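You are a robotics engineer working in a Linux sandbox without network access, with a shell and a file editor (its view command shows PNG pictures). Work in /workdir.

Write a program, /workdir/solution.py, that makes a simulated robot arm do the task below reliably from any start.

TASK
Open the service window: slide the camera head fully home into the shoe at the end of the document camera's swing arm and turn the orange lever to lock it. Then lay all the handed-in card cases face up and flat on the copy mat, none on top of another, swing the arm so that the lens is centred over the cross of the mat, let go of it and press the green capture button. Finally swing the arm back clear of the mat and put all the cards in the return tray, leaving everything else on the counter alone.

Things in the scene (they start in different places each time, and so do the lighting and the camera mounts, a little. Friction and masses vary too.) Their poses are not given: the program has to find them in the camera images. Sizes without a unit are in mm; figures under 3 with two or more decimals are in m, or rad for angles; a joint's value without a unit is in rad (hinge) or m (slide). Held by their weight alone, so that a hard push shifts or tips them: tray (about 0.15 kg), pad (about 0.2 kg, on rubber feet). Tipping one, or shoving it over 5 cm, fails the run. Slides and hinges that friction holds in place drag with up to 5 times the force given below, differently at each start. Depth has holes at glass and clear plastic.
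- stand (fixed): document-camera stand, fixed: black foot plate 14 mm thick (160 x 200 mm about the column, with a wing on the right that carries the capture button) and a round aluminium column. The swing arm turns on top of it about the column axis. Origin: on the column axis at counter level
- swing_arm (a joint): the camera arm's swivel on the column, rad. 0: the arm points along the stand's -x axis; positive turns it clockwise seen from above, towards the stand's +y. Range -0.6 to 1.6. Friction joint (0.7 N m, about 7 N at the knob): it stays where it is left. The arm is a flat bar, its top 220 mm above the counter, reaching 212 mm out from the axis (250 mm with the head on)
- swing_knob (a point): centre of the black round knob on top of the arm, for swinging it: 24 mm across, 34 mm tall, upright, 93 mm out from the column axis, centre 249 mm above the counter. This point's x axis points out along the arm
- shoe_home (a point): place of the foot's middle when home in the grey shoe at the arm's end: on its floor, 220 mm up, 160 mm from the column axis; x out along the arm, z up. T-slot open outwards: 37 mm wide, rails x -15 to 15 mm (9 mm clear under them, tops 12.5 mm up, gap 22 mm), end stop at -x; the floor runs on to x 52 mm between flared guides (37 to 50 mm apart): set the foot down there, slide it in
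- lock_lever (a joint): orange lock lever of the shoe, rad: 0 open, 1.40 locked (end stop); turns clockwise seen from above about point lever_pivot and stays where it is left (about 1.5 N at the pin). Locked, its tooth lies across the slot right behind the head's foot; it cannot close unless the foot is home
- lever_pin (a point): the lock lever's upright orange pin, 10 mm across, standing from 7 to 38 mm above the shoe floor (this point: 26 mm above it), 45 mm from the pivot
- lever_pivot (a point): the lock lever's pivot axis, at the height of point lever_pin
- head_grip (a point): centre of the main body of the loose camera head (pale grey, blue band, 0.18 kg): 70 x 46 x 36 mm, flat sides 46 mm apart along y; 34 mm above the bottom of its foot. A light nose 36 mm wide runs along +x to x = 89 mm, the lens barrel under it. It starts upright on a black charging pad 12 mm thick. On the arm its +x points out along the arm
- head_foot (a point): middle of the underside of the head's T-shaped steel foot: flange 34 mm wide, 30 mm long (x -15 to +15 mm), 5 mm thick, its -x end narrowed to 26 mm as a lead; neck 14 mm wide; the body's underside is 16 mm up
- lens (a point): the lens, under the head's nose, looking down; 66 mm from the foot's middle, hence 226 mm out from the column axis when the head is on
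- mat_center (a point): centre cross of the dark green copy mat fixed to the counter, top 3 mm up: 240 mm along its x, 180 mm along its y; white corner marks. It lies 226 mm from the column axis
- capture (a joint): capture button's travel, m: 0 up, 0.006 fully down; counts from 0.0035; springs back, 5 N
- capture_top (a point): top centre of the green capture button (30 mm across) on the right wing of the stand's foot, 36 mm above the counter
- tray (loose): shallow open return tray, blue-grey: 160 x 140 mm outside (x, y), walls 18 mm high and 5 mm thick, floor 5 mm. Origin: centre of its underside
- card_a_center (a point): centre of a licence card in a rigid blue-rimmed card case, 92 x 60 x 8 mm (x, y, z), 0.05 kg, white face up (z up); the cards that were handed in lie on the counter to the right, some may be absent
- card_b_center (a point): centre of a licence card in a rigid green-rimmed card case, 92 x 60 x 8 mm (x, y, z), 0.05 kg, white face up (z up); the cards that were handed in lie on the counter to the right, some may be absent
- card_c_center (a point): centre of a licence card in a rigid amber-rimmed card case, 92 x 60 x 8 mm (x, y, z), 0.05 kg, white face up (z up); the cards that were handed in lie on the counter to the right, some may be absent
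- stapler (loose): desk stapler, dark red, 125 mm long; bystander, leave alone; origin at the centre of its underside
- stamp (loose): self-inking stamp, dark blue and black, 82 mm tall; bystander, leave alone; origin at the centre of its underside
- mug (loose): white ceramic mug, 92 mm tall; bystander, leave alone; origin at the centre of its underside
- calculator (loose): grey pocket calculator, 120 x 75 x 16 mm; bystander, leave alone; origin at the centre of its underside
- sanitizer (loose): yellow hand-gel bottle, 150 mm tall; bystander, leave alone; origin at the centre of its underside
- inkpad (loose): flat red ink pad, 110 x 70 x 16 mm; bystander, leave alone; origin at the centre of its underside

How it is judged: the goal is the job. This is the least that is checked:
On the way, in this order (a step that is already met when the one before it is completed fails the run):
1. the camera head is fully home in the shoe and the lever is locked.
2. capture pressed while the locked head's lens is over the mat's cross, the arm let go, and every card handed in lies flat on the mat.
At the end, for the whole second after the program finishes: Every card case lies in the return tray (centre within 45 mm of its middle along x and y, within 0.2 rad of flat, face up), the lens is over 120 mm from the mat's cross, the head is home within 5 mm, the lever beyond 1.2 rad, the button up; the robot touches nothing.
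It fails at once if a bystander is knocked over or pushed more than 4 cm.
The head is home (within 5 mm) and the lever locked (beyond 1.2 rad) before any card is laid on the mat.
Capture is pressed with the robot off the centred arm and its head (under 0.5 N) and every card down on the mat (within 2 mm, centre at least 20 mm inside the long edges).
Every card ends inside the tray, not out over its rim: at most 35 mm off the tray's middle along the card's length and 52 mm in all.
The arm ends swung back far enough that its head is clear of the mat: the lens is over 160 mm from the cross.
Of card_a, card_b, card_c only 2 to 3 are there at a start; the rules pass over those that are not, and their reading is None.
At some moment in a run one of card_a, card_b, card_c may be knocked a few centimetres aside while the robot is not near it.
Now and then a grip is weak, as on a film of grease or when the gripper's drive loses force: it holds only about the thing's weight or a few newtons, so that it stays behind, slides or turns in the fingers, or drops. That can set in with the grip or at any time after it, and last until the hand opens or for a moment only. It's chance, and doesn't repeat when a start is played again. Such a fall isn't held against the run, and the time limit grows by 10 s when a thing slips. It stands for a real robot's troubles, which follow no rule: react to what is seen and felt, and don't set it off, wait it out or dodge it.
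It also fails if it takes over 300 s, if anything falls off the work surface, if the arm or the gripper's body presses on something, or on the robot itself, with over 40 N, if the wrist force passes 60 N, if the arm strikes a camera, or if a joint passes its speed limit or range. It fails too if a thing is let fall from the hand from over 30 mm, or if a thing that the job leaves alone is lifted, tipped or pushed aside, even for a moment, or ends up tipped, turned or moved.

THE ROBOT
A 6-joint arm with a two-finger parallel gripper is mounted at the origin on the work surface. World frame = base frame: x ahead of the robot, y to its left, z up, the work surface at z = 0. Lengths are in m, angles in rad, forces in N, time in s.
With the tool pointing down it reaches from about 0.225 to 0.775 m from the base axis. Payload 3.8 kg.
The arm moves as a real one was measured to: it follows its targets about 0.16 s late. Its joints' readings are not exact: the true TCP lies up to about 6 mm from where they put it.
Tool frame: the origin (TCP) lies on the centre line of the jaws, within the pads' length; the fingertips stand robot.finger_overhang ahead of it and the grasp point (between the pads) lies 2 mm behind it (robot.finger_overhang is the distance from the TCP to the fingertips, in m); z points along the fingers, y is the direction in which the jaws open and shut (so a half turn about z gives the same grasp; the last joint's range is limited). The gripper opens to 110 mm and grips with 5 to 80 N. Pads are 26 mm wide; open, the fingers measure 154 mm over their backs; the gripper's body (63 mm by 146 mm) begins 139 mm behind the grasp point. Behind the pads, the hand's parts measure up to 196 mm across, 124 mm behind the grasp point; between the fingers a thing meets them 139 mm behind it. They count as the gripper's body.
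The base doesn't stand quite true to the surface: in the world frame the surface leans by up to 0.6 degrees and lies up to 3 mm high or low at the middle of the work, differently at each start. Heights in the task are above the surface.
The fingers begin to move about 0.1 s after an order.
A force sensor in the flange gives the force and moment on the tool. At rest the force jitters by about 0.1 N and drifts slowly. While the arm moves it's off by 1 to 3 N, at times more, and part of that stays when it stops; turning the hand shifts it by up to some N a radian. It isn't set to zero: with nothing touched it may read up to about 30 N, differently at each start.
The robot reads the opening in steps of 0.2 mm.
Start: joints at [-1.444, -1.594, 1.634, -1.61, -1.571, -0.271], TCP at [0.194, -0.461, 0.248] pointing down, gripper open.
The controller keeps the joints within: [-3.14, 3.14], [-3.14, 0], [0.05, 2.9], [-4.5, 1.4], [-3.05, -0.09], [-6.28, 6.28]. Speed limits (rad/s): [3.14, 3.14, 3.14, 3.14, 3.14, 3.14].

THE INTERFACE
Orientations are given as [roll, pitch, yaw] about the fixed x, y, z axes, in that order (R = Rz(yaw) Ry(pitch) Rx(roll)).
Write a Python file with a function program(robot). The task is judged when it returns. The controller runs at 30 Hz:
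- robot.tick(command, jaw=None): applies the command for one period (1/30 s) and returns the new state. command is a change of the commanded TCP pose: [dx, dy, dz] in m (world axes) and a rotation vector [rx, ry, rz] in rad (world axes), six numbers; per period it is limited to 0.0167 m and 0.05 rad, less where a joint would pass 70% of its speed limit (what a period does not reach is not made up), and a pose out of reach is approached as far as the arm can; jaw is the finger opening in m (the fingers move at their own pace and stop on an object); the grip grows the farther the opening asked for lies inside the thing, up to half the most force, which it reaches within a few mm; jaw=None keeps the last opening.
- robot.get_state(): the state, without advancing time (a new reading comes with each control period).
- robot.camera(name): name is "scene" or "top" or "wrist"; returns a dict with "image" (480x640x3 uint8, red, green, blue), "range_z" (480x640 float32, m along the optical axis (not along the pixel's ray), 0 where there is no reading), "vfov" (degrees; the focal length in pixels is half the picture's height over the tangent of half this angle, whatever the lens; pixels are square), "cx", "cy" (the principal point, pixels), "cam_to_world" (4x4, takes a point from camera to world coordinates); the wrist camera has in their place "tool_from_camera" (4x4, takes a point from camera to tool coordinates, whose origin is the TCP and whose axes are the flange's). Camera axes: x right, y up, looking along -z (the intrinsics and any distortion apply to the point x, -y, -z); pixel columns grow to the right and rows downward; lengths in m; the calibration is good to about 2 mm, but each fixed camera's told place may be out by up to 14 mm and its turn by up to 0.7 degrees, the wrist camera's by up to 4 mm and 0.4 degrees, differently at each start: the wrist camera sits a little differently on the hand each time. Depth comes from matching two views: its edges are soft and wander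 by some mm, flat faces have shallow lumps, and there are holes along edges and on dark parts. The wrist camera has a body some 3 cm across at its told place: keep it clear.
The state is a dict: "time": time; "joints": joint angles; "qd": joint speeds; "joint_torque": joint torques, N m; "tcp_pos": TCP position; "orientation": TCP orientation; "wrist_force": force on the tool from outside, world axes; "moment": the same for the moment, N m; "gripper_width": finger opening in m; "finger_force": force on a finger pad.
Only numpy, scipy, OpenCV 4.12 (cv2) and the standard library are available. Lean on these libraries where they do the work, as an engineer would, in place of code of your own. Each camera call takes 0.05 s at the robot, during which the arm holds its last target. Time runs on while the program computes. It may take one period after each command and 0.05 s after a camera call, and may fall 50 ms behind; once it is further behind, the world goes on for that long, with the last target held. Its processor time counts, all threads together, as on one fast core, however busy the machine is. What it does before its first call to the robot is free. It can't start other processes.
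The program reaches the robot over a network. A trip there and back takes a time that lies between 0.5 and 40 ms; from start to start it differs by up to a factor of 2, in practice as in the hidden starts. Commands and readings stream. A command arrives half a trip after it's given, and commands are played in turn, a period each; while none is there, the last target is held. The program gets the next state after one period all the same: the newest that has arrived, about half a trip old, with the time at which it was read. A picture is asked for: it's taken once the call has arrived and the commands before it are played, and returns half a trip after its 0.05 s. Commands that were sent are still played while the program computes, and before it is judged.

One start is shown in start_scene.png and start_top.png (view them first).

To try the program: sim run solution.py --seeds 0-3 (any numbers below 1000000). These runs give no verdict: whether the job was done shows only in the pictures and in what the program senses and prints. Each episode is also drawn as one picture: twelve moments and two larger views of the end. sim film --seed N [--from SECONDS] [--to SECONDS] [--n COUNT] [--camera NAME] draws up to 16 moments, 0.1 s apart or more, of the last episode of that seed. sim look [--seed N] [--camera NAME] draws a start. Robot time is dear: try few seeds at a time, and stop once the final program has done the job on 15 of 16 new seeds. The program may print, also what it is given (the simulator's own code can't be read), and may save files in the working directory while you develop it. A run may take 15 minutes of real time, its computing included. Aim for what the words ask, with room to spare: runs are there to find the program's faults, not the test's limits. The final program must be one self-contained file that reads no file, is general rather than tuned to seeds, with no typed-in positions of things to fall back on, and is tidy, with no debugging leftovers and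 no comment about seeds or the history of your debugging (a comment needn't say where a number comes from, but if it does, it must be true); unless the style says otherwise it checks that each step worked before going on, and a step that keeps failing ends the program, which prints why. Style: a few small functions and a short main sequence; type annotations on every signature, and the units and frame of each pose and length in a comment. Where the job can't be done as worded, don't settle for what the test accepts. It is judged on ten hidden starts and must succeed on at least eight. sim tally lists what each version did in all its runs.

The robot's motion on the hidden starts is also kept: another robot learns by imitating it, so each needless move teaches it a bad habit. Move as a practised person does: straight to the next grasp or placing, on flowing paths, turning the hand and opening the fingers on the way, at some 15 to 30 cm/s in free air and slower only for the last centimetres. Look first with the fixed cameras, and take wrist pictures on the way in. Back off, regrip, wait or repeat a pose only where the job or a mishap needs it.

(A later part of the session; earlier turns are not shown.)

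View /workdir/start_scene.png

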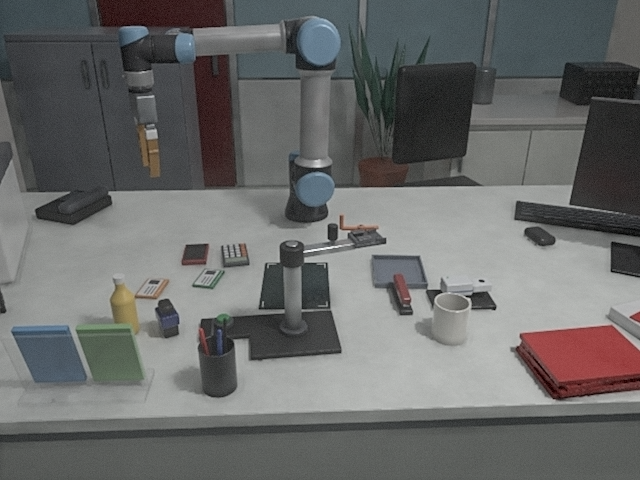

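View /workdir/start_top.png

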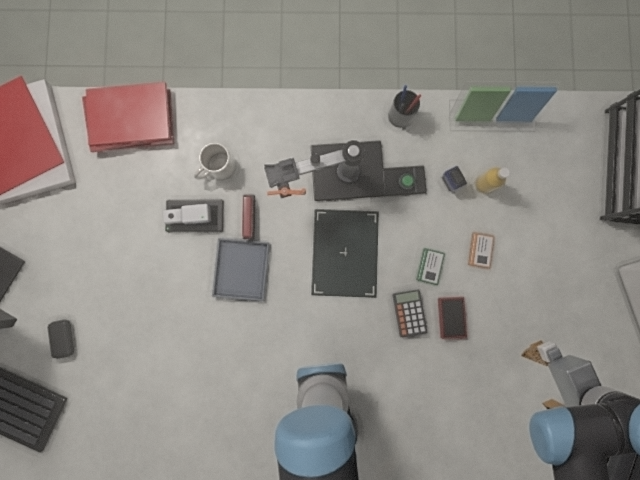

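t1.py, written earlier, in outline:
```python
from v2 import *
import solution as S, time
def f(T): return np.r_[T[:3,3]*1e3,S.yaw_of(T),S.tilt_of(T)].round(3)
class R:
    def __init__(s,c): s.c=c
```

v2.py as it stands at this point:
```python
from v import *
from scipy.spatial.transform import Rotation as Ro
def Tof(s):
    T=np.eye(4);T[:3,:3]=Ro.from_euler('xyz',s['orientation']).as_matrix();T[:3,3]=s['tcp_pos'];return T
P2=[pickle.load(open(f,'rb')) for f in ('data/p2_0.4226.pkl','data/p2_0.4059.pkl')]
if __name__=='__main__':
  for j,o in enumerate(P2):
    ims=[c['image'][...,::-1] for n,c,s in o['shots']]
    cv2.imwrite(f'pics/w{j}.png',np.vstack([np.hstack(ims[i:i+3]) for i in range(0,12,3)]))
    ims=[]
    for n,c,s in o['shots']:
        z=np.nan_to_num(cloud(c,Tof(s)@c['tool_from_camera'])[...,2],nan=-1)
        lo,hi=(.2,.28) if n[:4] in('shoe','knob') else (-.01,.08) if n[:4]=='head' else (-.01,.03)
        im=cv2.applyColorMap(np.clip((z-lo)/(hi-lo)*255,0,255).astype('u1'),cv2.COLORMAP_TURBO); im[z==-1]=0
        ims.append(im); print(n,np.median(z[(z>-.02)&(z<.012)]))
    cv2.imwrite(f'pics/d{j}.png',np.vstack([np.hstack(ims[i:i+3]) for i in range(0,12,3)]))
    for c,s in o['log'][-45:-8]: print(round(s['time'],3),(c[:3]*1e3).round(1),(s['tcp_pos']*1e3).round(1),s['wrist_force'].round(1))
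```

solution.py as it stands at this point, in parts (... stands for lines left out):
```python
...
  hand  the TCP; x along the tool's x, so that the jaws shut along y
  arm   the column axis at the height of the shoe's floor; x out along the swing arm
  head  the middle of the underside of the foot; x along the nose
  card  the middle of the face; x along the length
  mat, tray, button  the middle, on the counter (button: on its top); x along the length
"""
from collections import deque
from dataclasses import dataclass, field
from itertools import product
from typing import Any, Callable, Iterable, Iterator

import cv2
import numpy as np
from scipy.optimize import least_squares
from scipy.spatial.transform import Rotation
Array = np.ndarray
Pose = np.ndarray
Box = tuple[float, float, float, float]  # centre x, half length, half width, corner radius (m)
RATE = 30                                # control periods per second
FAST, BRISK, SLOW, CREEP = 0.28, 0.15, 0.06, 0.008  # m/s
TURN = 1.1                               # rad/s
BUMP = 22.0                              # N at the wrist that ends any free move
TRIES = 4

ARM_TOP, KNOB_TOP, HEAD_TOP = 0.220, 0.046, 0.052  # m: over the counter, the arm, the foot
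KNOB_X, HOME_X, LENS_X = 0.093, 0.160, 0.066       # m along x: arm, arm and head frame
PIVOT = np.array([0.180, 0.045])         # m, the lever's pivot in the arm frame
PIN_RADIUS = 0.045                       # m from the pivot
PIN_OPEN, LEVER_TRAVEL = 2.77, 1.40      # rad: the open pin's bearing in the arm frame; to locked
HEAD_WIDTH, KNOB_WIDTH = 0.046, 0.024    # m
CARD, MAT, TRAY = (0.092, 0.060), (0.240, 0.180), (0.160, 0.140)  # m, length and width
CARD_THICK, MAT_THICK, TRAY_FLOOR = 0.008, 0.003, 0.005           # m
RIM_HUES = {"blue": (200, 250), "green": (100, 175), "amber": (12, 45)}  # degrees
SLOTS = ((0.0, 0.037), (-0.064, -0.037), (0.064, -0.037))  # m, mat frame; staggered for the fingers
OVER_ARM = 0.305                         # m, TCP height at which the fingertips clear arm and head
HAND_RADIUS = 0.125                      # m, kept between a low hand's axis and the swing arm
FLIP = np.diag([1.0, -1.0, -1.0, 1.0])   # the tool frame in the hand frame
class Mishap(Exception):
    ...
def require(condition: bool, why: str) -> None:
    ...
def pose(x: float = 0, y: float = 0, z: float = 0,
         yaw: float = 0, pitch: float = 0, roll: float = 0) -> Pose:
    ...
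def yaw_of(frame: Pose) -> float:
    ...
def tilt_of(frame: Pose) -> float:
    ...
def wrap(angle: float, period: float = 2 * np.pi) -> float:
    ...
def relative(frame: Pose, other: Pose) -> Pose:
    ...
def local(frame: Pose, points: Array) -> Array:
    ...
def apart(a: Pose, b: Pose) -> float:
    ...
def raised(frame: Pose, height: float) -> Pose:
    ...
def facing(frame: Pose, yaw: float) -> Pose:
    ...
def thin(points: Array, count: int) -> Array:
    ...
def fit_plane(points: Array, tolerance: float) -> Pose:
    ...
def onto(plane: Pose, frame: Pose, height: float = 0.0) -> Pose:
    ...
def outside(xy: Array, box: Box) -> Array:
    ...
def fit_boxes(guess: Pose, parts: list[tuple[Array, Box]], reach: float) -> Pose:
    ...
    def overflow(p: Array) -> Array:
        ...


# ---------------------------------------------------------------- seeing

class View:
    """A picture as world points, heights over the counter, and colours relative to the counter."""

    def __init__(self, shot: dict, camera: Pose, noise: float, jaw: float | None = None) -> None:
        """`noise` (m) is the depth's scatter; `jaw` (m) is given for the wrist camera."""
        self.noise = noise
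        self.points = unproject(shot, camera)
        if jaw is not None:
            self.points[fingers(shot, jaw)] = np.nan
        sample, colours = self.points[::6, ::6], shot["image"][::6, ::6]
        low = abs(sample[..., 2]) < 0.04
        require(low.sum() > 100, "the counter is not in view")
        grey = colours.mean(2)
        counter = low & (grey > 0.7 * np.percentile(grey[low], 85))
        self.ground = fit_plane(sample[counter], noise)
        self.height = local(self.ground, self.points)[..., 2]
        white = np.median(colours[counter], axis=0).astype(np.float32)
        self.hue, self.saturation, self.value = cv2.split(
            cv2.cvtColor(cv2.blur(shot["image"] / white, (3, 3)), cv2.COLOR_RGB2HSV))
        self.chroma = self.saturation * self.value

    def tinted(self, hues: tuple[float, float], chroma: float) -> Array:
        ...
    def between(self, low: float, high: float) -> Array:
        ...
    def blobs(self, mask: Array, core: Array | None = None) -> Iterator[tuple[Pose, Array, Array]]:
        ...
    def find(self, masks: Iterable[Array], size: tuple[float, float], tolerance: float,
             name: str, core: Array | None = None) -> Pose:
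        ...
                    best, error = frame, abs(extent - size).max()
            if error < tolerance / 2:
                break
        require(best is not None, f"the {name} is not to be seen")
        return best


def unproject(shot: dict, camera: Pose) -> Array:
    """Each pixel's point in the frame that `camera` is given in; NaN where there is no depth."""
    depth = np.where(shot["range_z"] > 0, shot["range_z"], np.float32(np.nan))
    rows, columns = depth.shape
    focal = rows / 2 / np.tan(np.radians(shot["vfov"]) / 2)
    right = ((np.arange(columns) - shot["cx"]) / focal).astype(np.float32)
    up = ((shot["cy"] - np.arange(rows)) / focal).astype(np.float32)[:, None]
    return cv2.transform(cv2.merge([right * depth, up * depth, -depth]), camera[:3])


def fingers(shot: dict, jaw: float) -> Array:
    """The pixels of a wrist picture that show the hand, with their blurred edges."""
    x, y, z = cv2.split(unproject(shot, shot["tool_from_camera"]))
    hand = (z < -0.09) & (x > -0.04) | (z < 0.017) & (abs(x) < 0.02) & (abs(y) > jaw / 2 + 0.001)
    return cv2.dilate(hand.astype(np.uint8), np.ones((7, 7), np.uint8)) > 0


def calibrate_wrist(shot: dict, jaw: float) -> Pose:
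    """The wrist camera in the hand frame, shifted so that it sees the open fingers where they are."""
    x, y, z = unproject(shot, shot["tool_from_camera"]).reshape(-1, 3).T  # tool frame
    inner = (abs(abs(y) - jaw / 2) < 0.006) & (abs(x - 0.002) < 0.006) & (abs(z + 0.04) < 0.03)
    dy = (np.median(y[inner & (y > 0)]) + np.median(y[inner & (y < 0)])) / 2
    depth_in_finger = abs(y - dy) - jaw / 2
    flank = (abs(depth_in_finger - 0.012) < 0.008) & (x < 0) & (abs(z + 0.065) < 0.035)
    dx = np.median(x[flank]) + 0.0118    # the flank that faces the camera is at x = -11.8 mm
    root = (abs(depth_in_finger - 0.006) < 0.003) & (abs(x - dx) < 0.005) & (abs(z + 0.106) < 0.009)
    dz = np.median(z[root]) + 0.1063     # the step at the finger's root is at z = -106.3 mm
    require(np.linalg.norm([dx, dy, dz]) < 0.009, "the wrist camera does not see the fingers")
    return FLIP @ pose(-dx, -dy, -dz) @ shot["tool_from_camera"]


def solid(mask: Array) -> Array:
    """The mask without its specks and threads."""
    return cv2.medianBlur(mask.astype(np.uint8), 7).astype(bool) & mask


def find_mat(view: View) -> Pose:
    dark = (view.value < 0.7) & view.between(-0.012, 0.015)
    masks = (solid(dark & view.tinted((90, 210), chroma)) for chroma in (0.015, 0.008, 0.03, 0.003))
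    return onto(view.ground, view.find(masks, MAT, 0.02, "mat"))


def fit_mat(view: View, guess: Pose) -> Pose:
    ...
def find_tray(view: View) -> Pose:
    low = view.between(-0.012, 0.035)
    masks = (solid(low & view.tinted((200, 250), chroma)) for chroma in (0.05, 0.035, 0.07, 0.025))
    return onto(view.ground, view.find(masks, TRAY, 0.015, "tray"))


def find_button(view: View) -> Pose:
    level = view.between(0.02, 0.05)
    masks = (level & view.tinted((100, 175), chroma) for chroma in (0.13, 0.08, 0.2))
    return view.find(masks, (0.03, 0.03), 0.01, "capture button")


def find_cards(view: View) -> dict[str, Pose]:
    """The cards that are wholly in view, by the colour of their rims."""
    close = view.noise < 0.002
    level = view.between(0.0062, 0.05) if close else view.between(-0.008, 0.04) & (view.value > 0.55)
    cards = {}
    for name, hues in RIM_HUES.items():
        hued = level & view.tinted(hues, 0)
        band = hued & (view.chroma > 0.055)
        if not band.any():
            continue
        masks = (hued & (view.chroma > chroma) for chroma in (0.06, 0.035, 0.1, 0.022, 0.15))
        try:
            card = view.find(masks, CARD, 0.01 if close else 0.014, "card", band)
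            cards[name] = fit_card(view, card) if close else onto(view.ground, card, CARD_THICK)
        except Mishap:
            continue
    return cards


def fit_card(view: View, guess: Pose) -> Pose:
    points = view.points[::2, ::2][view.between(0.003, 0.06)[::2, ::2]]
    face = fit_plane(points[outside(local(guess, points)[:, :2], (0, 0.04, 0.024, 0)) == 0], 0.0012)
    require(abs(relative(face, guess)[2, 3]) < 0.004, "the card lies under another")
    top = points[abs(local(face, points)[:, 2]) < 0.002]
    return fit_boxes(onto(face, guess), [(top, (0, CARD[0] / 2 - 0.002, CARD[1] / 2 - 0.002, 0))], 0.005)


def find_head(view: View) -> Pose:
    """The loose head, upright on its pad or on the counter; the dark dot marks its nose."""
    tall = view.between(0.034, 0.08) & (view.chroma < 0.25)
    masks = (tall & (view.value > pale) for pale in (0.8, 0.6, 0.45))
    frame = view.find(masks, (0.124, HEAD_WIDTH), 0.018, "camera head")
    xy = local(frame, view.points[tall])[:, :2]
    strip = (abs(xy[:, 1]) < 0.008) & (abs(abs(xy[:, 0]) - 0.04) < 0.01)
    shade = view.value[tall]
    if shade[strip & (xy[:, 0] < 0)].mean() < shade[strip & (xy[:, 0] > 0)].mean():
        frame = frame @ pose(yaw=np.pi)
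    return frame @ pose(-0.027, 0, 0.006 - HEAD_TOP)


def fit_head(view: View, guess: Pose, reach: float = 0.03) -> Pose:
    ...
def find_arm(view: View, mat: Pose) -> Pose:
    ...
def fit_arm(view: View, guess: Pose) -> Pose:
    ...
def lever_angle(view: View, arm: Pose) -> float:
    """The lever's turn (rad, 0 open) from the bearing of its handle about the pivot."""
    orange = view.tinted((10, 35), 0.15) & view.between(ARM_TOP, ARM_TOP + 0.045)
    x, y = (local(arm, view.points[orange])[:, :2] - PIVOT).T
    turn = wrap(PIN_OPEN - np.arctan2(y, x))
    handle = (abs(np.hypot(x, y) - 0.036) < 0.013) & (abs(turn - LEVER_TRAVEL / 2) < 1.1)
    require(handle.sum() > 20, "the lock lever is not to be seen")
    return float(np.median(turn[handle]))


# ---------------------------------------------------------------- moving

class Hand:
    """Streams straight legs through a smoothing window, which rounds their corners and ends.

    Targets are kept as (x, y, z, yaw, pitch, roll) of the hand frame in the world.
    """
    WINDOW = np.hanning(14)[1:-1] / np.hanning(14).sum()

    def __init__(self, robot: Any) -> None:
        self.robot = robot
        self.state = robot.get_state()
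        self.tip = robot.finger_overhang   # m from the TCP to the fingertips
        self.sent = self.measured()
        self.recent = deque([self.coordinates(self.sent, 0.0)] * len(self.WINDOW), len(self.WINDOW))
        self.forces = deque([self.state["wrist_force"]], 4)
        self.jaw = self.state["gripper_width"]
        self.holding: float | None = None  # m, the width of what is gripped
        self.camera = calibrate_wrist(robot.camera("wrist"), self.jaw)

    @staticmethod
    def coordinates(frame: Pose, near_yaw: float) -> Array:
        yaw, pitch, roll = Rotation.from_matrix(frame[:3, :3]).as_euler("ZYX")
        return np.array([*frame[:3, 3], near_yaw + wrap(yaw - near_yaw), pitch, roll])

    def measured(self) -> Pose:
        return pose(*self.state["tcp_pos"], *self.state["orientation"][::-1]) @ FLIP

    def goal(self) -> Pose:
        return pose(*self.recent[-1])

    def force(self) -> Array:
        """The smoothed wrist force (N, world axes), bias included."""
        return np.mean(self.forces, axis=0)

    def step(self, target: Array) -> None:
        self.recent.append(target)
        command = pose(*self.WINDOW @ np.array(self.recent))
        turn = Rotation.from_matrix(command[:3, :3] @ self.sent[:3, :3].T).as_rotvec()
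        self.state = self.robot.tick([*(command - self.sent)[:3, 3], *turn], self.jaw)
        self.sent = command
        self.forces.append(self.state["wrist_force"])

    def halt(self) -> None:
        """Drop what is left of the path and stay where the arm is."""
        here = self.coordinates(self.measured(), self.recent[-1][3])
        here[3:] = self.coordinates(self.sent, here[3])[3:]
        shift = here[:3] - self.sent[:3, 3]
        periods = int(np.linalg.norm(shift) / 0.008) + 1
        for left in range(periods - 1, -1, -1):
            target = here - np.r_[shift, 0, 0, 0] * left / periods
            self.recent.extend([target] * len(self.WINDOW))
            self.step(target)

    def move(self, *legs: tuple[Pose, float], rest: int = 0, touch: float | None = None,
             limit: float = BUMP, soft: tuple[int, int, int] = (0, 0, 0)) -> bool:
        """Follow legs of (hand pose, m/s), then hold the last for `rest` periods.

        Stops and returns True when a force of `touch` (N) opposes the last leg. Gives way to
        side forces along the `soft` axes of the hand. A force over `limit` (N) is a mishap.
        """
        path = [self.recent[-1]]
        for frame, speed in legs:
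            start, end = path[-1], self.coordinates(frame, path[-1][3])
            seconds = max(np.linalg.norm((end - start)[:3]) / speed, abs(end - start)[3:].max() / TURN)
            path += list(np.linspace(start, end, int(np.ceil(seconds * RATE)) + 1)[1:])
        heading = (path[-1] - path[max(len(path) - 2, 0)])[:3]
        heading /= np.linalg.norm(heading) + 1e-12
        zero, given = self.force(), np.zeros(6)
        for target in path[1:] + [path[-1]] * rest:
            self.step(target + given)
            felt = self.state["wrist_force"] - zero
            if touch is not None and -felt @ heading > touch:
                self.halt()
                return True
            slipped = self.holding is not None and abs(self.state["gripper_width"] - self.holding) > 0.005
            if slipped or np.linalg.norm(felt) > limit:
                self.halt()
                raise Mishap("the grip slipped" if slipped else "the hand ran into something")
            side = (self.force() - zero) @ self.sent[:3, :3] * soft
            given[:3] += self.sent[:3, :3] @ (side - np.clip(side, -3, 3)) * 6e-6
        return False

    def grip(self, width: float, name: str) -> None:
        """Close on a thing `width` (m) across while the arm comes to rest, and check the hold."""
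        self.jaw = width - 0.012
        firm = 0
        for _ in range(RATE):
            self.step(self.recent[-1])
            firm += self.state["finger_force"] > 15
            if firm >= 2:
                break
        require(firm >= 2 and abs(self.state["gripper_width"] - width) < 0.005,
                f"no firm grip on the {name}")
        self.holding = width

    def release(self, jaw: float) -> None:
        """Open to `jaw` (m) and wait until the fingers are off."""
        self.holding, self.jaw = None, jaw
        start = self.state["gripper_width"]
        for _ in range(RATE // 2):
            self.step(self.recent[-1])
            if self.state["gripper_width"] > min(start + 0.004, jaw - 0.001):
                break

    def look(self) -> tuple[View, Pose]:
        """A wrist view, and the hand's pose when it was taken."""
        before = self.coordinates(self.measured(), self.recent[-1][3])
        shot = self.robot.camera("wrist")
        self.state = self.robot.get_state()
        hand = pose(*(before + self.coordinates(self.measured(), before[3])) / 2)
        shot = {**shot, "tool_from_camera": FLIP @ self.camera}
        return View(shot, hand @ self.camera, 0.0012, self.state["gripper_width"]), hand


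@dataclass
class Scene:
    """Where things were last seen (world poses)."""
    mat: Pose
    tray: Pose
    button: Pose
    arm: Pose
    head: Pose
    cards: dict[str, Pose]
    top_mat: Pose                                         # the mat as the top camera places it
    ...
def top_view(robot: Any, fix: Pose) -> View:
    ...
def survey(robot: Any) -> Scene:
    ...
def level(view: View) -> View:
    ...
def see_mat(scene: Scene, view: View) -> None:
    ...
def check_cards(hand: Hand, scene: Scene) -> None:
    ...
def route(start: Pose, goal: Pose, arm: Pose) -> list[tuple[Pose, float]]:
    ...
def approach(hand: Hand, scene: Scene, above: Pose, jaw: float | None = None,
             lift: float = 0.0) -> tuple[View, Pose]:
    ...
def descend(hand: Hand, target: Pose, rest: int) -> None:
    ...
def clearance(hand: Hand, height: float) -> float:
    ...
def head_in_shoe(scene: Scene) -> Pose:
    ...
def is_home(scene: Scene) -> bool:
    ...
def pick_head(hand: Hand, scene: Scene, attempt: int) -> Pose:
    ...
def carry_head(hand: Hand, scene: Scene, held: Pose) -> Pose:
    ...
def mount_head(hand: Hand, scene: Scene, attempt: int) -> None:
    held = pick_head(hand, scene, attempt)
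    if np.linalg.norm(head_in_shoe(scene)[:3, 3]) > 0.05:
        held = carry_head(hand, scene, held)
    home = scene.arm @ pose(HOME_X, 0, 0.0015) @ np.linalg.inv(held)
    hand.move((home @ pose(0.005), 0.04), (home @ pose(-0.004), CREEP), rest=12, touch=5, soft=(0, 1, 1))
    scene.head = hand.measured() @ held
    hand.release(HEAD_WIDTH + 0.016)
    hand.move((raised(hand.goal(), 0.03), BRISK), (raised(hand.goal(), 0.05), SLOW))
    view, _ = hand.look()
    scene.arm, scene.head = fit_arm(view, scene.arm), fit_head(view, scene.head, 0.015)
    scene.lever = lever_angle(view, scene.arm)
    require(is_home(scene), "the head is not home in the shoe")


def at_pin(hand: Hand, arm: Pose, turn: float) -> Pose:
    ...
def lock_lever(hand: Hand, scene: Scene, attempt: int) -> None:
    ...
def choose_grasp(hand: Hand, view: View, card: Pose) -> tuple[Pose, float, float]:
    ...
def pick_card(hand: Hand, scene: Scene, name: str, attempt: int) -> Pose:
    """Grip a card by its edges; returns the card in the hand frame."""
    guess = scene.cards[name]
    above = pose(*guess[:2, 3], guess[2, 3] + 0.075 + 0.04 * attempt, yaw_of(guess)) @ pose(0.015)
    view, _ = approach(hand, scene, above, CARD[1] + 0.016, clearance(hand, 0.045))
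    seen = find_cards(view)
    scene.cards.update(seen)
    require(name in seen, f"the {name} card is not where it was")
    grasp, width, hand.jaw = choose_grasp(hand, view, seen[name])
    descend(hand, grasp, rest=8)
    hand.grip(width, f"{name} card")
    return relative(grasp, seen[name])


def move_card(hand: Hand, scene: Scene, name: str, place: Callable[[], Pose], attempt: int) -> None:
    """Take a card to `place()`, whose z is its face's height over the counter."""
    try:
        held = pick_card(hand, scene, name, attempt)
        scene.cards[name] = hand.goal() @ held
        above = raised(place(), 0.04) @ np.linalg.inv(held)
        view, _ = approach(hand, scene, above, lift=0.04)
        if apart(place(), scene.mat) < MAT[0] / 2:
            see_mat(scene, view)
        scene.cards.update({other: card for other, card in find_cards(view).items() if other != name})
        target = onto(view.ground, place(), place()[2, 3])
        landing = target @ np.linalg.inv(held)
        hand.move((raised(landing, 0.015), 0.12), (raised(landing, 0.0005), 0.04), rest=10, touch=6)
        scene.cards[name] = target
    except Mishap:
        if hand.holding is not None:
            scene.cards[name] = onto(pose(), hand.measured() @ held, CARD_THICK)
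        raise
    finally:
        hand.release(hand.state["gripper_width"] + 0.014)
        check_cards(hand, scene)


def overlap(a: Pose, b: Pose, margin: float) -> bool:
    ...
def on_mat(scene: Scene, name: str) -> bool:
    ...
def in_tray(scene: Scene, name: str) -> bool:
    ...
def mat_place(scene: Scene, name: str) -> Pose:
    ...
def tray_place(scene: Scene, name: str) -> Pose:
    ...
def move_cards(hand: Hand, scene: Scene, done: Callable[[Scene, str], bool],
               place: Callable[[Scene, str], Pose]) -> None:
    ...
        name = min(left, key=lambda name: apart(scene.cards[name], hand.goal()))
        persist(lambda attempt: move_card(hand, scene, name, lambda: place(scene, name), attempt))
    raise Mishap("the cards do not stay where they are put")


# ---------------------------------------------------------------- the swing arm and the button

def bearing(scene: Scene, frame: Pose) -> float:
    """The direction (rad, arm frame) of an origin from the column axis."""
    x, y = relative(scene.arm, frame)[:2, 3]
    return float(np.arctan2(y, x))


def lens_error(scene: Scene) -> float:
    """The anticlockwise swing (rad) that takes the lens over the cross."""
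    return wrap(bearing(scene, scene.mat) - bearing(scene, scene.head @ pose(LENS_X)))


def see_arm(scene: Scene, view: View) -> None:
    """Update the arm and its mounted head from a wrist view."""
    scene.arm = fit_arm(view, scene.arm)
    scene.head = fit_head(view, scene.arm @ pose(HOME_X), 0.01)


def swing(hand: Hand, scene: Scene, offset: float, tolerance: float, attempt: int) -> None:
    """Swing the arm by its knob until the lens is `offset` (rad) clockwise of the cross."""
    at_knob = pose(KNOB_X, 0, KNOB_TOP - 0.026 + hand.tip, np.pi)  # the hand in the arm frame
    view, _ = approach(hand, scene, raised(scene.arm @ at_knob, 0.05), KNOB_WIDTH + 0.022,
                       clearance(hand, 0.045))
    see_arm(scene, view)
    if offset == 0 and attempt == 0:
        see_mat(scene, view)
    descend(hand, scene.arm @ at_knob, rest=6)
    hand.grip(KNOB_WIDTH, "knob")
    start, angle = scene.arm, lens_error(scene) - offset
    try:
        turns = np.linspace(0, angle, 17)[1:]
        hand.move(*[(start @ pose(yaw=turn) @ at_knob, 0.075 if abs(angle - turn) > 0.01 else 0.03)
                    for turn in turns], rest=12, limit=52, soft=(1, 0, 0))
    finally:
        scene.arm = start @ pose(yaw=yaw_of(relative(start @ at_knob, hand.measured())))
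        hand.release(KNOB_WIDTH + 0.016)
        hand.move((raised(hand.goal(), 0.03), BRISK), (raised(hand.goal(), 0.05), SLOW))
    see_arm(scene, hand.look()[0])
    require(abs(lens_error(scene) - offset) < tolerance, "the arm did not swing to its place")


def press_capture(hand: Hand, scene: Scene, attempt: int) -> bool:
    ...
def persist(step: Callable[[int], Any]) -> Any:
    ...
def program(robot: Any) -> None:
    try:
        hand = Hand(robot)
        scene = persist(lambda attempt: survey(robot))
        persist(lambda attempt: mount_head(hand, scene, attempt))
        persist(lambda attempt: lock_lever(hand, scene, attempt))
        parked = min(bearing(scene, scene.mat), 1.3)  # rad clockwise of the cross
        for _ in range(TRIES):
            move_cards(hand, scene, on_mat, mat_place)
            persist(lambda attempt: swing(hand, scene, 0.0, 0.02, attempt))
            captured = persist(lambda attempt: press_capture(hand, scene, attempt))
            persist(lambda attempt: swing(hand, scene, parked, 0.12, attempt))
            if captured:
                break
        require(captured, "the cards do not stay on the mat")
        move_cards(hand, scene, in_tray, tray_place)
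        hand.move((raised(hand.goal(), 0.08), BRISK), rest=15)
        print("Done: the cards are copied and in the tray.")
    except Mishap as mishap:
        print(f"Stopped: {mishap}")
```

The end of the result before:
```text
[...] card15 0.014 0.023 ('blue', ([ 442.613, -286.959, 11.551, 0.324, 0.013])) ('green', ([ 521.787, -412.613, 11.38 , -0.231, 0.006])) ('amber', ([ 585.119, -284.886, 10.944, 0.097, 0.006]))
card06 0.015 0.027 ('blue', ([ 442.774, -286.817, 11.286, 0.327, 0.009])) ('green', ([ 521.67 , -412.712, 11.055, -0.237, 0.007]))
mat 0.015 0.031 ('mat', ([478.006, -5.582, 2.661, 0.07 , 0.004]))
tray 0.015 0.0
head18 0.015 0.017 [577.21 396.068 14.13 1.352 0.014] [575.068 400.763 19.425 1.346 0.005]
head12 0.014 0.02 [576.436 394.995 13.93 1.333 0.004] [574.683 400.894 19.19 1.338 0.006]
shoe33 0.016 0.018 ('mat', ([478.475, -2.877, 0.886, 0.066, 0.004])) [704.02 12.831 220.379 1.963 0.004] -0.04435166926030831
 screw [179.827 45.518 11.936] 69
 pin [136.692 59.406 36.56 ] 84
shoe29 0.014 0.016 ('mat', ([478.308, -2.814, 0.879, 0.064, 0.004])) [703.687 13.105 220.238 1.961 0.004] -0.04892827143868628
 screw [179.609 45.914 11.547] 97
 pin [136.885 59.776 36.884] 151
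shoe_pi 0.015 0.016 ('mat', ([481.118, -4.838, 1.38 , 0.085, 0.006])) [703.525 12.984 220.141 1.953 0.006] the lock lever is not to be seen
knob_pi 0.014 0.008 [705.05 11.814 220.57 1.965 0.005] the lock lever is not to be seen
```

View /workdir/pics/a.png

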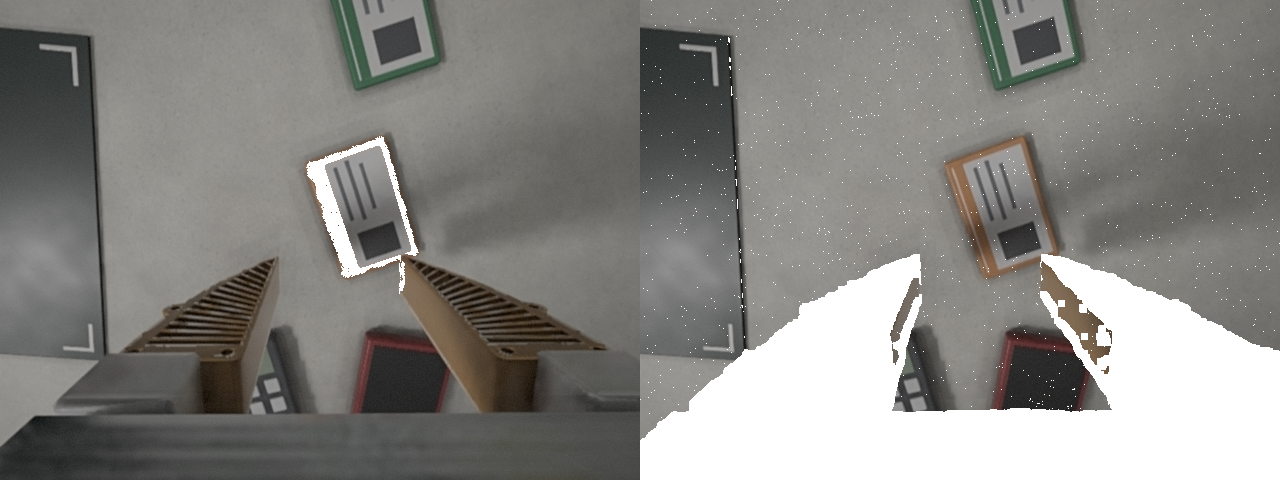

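```bash
cd /workdir; cat > t3.py <<'E'
from t1 import *
ims=[]
for o in P2:
    d=[d for d in D if d["top"]["cam_to_world"][0,3]==o["top"]["cam_to_world"][0,3]][0]
    cam=S.calibrate_wrist(d['wrist'],.1104);n,c,s=o['shots'][0];T=Tof(s)@S.FLIP@cam
    v=S.View({**c,'tool_from_camera':S.FLIP@cam},T,.0012,s['gripper_width'])
    for k,card in S.find_cards(v).items():
        y,x=np.mgrid[.04:-.04:-.0002,-.06:.06:.0002];p=np.stack([x,y,0*x,0*x+1],-1)@(np.linalg.inv(T)@card).T
        f_=240/np.tan(np.radians(c['vfov'])/2)
        im=cv2.remap(c['image'][...,::-1].copy(),(c['cx']+f_*p[...,0]/-p[...,2]).astype('f4'),(c['cy']-f_*p[...,1]/-p[...,2]).astype('f4'),1)
        im[::50,::4]=255;im[::4,::50]=255;ims.append(im[:400,:600])
cv2.imwrite('pics/a.png',np.vstack([np.hstack(ims[:2]),np.hstack(ims[2:4])]))
E
python3 t3.py
```

View /workdir/pics/a.png

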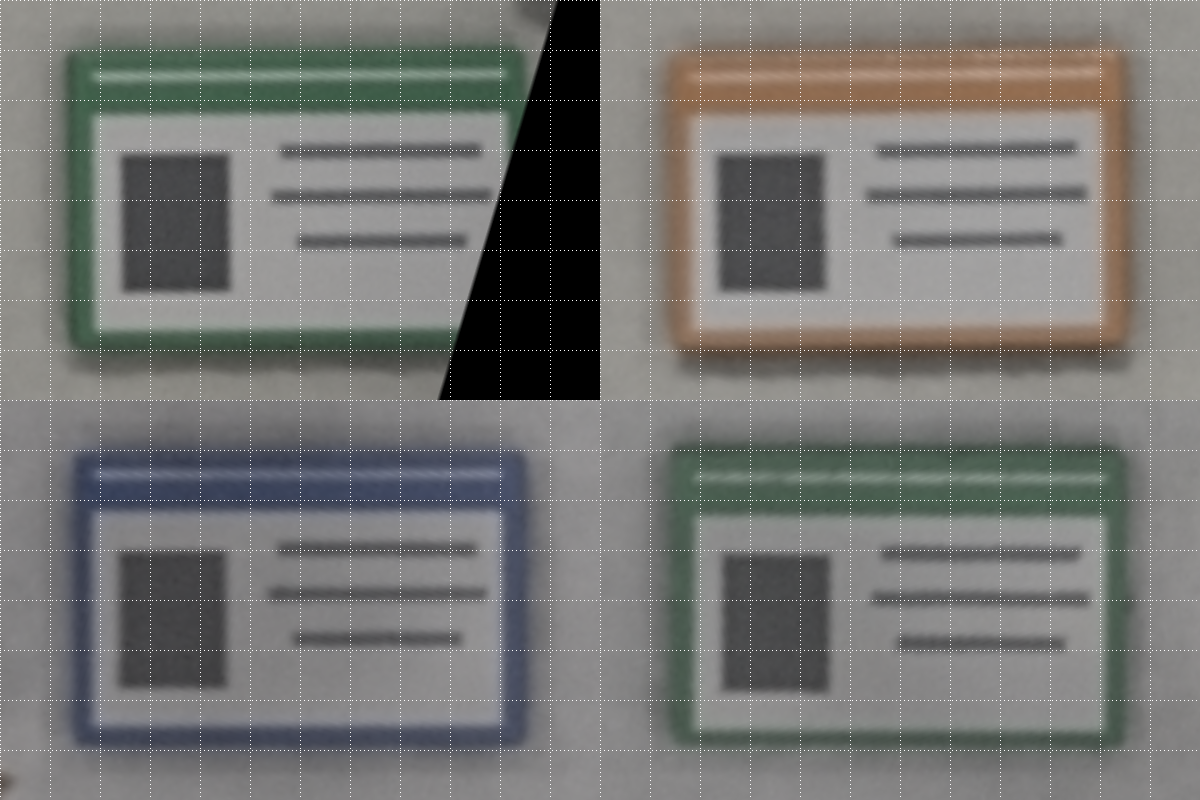

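```bash
cd /workdir; cat > ed.py <<'E'
class Ed:
    def __init__(s): s.s=open('solution.py').read()
    def rep(s,a,b):
        assert s.s.count(a)==1,(s.s.count(a),a)
        s.s=s.s.replace(a,b)
    def span(s,a,b,new):
        i=s.s.index(a);j=s.s.index(b,i);s.s=s.s[:i]+new+s.s[j:]
    def save(s): open('solution.py','w').write(s.s)
E
python3 - <<'E'
from ed import *
e=Ed()
e.span('    def blobs','def unproject','''    def shade(self, frame: Pose, xs: tuple[float, ...], ys: tuple[float, ...]) -> float:
        """The mean brightness at a grid of spots (m) in the plane of `frame`."""
        spots = np.array([(x, y, 0, 1) for x in xs for y in ys]) @ (self.projection @ frame).T
        u, v = np.rint(spots[:, :2] / spots[:, 2:]).astype(int).T
        rows, columns = self.value.shape
        return float(self.value[v.clip(0, rows - 1), u.clip(0, columns - 1)].mean())

    def blobs(self, mask: Array, thinnest: int = 1) -> Iterator[tuple[Pose, Array, Array]]:
        """Each patch's bounding rectangle (pose; length and width) and world points.

        Parts narrower than `thinnest` pixels are left out.
        """
        image = cv2.morphologyEx(mask.view(np.uint8), cv2.MORPH_CLOSE, np.ones((3, 3), np.uint8))
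        image = cv2.morphologyEx(image, cv2.MORPH_OPEN, np.ones((thinnest, thinnest), np.uint8))
        for contour in cv2.findContours(image, cv2.RETR_EXTERNAL, cv2.CHAIN_APPROX_SIMPLE)[0]:
            if cv2.contourArea(contour) < 30:
                continue
            u, v, width, height = cv2.boundingRect(contour)
            window = np.s_[v:v + height, u:u + width]
            filled = cv2.fillPoly(np.zeros((height, width), np.uint8), [contour - (u, v)], 1)
            points = self.points[window][(filled > 0) & mask[window]]
            flat = local(self.ground, points)
            centre, size, angle = cv2.minAreaRect(flat[:, :2] * 1000)
            yaw = wrap(np.radians(angle + 90 * (size[1] > size[0])), np.pi)
            frame = self.ground @ pose(*np.divide(centre, 1000), np.median(flat[:, 2]), yaw)
            yield frame, np.sort(size)[::-1] / 1000, points

    def find(self, masks: Iterable[Array], size: tuple[float, float], tolerance: float,
             name: str) -> Pose:
        """The patch that best matches `size` (m), trying masks until one is well within `tolerance`."""
        best, error = None, tolerance
        for mask in masks:
            for frame, extent, _ in self.blobs(mask, 5):
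                if abs(extent - size).max() < error:
                    best, error = frame, abs(extent - size).max()
            if error < tolerance / 2:
                break
        require(best is not None, f"the {name} is not to be seen")
        return best


''')
e.span('    def __init__(self, shot','        sample, colours','''    def __init__(self, shot: dict, camera: Pose, hidden: Array | None = None) -> None:
        """`hidden` is given for the wrist camera: the pixels that show the hand."""
        self.close = hidden is not None
        self.points = unproject(shot, camera)
        if self.close:
            self.points[hidden] = np.nan
        focal = focal_length(shot)
        self.projection = np.array([[focal, 0, -shot["cx"], 0], [0, -focal, -shot["cy"], 0],
                                    [0, 0, -1, 0]]) @ np.linalg.inv(camera)
''')
e.rep('fit_plane(sample[counter], noise)','fit_plane(sample[counter], 0.0012 if self.close else 0.005)')
e.rep('def unproject','''def focal_length(shot: dict) -> float:
    """In pixels."""
    return len(shot["image"]) / 2 / np.tan(np.radians(shot["vfov"]) / 2)


def unproject''')
e.rep('focal = rows / 2 / np.tan(np.radians(shot["vfov"]) / 2)','focal = focal_length(shot)')
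e.span('def fingers','def calibrate_wrist','''def fingers(shot: dict, camera: Pose, jaw: float) -> Array:
    """The pixels of a wrist picture that show the hand, with their blurred edges.

    `camera` is in the hand frame and `jaw` is the opening (m).
    """
    x, y, z = cv2.split(unproject(shot, camera))
    hand = (z > 0.09) & (x > -0.04) | (z > -0.02) & (abs(x) < 0.016) & (abs(y) > jaw / 2 - 0.0015)
    return cv2.dilate(hand.astype(np.uint8), np.ones((7, 7), np.uint8)) > 0


''')
e.span('def solid','def find_mat','')
e.rep('solid(dark & view.tinted((90, 210), chroma))','dark & view.tinted((90, 210), chroma)')
e.rep('solid(low & view.tinted((200, 250), chroma))','low & view.tinted((200, 250), chroma)')
e.span('def find_cards','def find_head','''def find_cards(view: View) -> dict[str, Pose]:
    """The cards that lie face up in view, by the colour of their rims."""
    level = view.between(0.005, 0.06) if view.close else view.between(-0.008, 0.04)
    cards = {}
    for name, hues in RIM_HUES.items():
        with suppress(Mishap):
            card = find_card(view, level & view.tinted(hues, 0.04))
            cards[name] = fit_card(view, card) if view.close else onto(view.ground, card, CARD_THICK)
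    return cards


def find_card(view: View, rim: Array) -> Pose:
    """A card is a coloured band along one edge, beside a dark photo on a white face."""
    for chroma in (0.075, 0.11, 0.055, 0.16, 0.04, 0.22):
        for band, size, _ in view.blobs(rim & (view.chroma > chroma), 8 if view.close else 4):
            if abs(size[0] - 0.088) > 0.012 or size[1] > 0.022:
                continue
            for turn in (0, np.pi):
                card = band @ pose(yaw=turn) @ pose(y=-0.0235)
                photo = view.shade(card, (-0.03, -0.025, -0.02), (-0.011, -0.004, 0.003))
                white = view.shade(card, (-0.005, 0.005, 0.015, 0.025), (-0.02, -0.016))
                if photo < 0.7 * white and white > 0.55:
                    return card
    raise Mishap("no such card")


def fit_card(view: View, guess: Pose) -> Pose:
    points = view.points[::2, ::2][view.between(0.003, 0.08)[::2, ::2]]
    face = fit_plane(points[outside(local(guess, points)[:, :2], (0, 0.04, 0.024, 0)) == 0], 0.0012)
    require(abs(relative(face, guess @ pose(y=0.0235))[2, 3]) < 0.004, "the card lies under another")
    top = points[abs(local(face, points)[:, 2]) < 0.002]
    parts = [(top, (0, CARD[0] / 2 - 0.002, CARD[1] / 2 - 0.002, 0))]
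    return fit_boxes(onto(face, guess), parts, 0.007)


''')
e.rep('from dataclasses import dataclass, field','from contextlib import suppress\nfrom dataclasses import dataclass')
e.rep("    tall = view.between(0.034, 0.08) & (view.chroma < 0.25)\n","    tall = view.between(0.034, 0.08) & (view.chroma < 0.25)\n    tall &= np.linalg.norm(view.points[..., :2], axis=2) < REACH\n")
e.rep('TRIES = 4\n','TRIES = 4\nREACH = 0.82                             # m from the base axis within which things are sought\n')
e.rep('''        shot = {**shot, "tool_from_camera": FLIP @ self.camera}
        return View(shot, hand @ self.camera, 0.0012, self.state["gripper_width"]), hand''','''        hidden = fingers(shot, self.camera, self.state["gripper_width"])
        return View(shot, hand @ self.camera, hidden), hand''')
e.span('    top_mat: Pose','def route','''    top_fix: Pose        # world transform that corrects the top camera's told pose
    lever: float = 0.0   # rad from open
    aim: float = 0.0     # rad, world heading from the column axis to the mat's cross


def survey(robot: Any) -> Scene:
    """Find everything roughly with the top camera, levelled on the counter."""
    shot = robot.camera("top")
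    ground = View(shot, shot["cam_to_world"]).ground
    fix = pose(*ground[:2, 3]) @ np.linalg.inv(ground)
    view = View(shot, fix @ shot["cam_to_world"])
    mat, cards = find_mat(view), find_cards(view)
    require(len(cards) >= 2, "fewer than two cards are to be seen")
    return Scene(mat, find_tray(view), find_button(view), find_arm(view, mat), find_head(view),
                 cards, fix)


def heading(scene: Scene, frame: Pose) -> float:
    """The world heading (rad) from the column axis to an origin."""
    x, y = relative(scene.arm, frame)[:2, 3]
    return yaw_of(scene.arm) + float(np.arctan2(y, x))


def see_mat(scene: Scene, view: View) -> None:
    """Update the mat from a wrist view of it and the arm, and shift what the top camera saw alike."""
    mat = fit_mat(view, scene.mat)
    shift = pose(*(mat - scene.mat)[:2, 3])
    scene.mat, scene.aim, scene.top_fix = mat, heading(scene, mat), shift @ scene.top_fix
    scene.tray, scene.button = shift @ scene.tray, shift @ scene.button
    scene.cards = {name: shift @ card for name, card in scene.cards.items()}


def check_cards(hand: Hand, scene: Scene) -> None:
    """Update from the top camera the cards that are no longer where they were."""
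    shot = hand.robot.camera("top")
    for name, card in find_cards(View(shot, scene.top_fix @ shot["cam_to_world"])).items():
        if name not in scene.cards or apart(card, scene.cards[name]) > 0.012:
            scene.cards[name] = card


''')
e.rep('''    require(is_home(scene), "the head is not home in the shoe")
''','''    require(is_home(scene), "the head is not home in the shoe")
    see_mat(scene, view)
''')
e.rep('''        if apart(place(), scene.mat) < MAT[0] / 2:
            see_mat(scene, view)
''','')
e.span('def bearing','def see_arm','''def lens_error(scene: Scene) -> float:
    """The anticlockwise swing (rad) that takes the lens over the cross."""
    return wrap(scene.aim - heading(scene, scene.head @ pose(LENS_X)))


''')
e.rep('''    if offset == 0 and attempt == 0:
        see_mat(scene, view)
''','')
e.rep('min(bearing(scene, scene.mat), 1.3)','min(lens_error(scene), 1.3)')
e.rep('''    guess = scene.cards[name]
''','''    guess = facing(scene.cards[name], 0.0)
''')
e.rep('''        above = raised(place(), 0.04) @ np.linalg.inv(held)''','''        held = facing(held, 0.0)
        above = raised(place(), 0.04) @ np.linalg.inv(held)''')
e.rep('[0.180, 0.045]','[0.180, 0.046]');e.rep('2.77, 1.40','2.82, 1.40')
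e.rep('heading = (path[-1]','ahead = (path[-1]');e.rep('heading /= np.linalg.norm(heading)','ahead /= np.linalg.norm(ahead)');e.rep('-felt @ heading','-felt @ ahead')
e.save()
E
cat > t1.py <<'E'
from v2 import *
import solution as S, time
np.set_printoptions(suppress=True,precision=3,linewidth=200)
def f(T): return np.r_[(T[:3,3]*1e3).round(1),S.yaw_of(T),S.tilt_of(T)].round(3).tolist()
class R:
    def __init__(s,c): s.c=c
    def camera(s,n): return s.c
def drawbox(im,v,T,sz,col,k=1):
    p=np.array([(a*sz[0]/2,b*sz[1]/2,0,1) for a,b in((1,1),(1,-1),(-1,-1),(-1,1),(1,1),(0,0),(1,0))])@(v.projection@T).T
    cv2.polylines(im,[((p[:,:2]/p[:,2:]+.5)*k).astype('i4')],False,col,1)
if __name__=='__main__':
  ims=[]
  for d in D:
    t=time.process_time()
    try: sc=S.survey(R(d['top']))
    except S.Mishap as e: print('FAIL',e); continue
    print(round(time.process_time()-t,3),len(sc.cards),end='; ')
    v=S.View(d['top'],sc.top_fix@d['top']['cam_to_world']);im=d['top']['image'][...,::-1].copy()
    for T,sz in [(sc.mat,S.MAT),(sc.tray,S.TRAY),(sc.button,(.03,.03)),(sc.arm@S.pose(.106),(.212,.03)),(sc.head@S.pose(.027,0,.05),(.124,.046))]+[(c,S.CARD) for c in sc.cards.values()]: drawbox(im,v,T,sz,(255,0,255))
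    ims.append(im[120:350,130:530])
  cv2.imwrite('pics/a.png',np.vstack([np.hstack(ims[i:i+4]) for i in range(0,len(ims)-3,4)]))
  for o in P2:
    d=[d for d in D if d["top"]["cam_to_world"][0,3]==o["top"]["cam_to_world"][0,3]][0]
    sc=S.survey(R(o['top']));cam=S.calibrate_wrist(d['wrist'],.1104)
    for n,c,s in o['shots'][:10]:
        t=time.process_time()
        v=S.View(c,Tof(s)@S.FLIP@cam,S.fingers(c,cam,s['gripper_width']));t1=time.process_time()
        out=[]
        try:
            if n[:4] in('card','mat'): out+=[(k,f(x)) for k,x in S.find_cards(v).items()]
            if n[:4]=='head': out+=[f(S.fit_head(v,sc.head)),f(S.find_head(v))]
            if n[:4] in('shoe','knob'):
                a=S.fit_arm(v,sc.arm);out.append(f(a));out.append(S.lever_angle(v,a))
        except S.Mishap as e: out.append(e)
        print(n,round(t1-t,3),round(time.process_time()-t1,3),*out)
E
OMP_NUM_THREADS=1 OPENBLAS_NUM_THREADS=1 python3 t1.py
```

View /workdir/pics/a.png

```text
0.095 3; 0.087 2; 0.072 2; 0.068 2; 0.074 3; 0.073 2; 0.07 2; 0.078 3; 0.073 2; 0.072 2; FAIL fewer than two cards are to be seen
0.072 3; 0.074 2; FAIL fewer than two cards are to be seen
0.071 3; 0.072 3; 0.066 3; 0.076 3; 0.072 2; 0.074 2; card15 0.015 0.024 ('green', [592.1, -294.8, 10.9, 0.298, 0.011]) ('amber', [458.0, -287.5, 10.4, 0.327, 0.011])
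card06 0.016 0.024 ('amber', [457.5, -288.6, 10.6, 0.334, 0.013])
mat 0.016 0.028
tray 0.016 0.0
head18 0.016 0.025 [596.6, 370.8, 18.3, 1.652, 0.014] [597.2, 374.4, 23.6, 1.66, 0.015]
head12 0.016 0.026 [596.8, 370.0, 18.5, 1.659, 0.003] [597.4, 374.6, 24.0, 1.676, 0.015]
shoe33 0.015 0.009 [686.2, -18.4, 222.8, 1.885, 0.015] -0.005710578293230739
shoe29 0.014 0.009 [687.0, -18.3, 223.1, 1.892, 0.015] -0.01387025426628874
shoe_pi 0.014 0.008 [685.8, -17.8, 221.9, 1.882, 0.015] the lock lever is not to be seen
knob_pi 0.014 0.01 [685.3, -18.3, 222.6, 1.868, 0.014] the lock lever is not to be seen
card15 0.015 0.023 ('blue', [442.6, -286.8, 11.5, 0.327, 0.008]) ('green', [521.8, -412.7, 11.4, -0.23, 0.007])
card06 0.016 0.024 ('blue', [442.8, -286.8, 11.2, 0.327, 0.009]) ('green', [521.7, -412.7, 11.1, -0.238, 0.005])
mat 0.018 0.027 ('blue', [441.8, -279.9, 10.6, 0.311, 0.016])
tray 0.016 0.0
head18 0.015 0.024 [577.4, 396.1, 14.1, 1.361, 0.009] [575.1, 400.8, 19.4, 1.344, 0.005]
head12 0.014 0.025 [576.7, 394.9, 13.9, 1.337, 0.006] [574.7, 400.9, 19.2, 1.338, 0.006]
shoe33 0.015 0.011 [704.0, 12.8, 220.4, 1.963, 0.004] -0.01949244774559067
shoe29 0.015 0.009 [703.6, 13.1, 220.2, 1.961, 0.004] -0.023444866349515703
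shoe_pi 0.014 0.008 [703.5, 12.9, 220.1, 1.953, 0.006] the lock lever is not to be seen
knob_pi 0.014 0.009 [705.1, 11.7, 220.6, 1.965, 0.005] the lock lever is not to be seen
```

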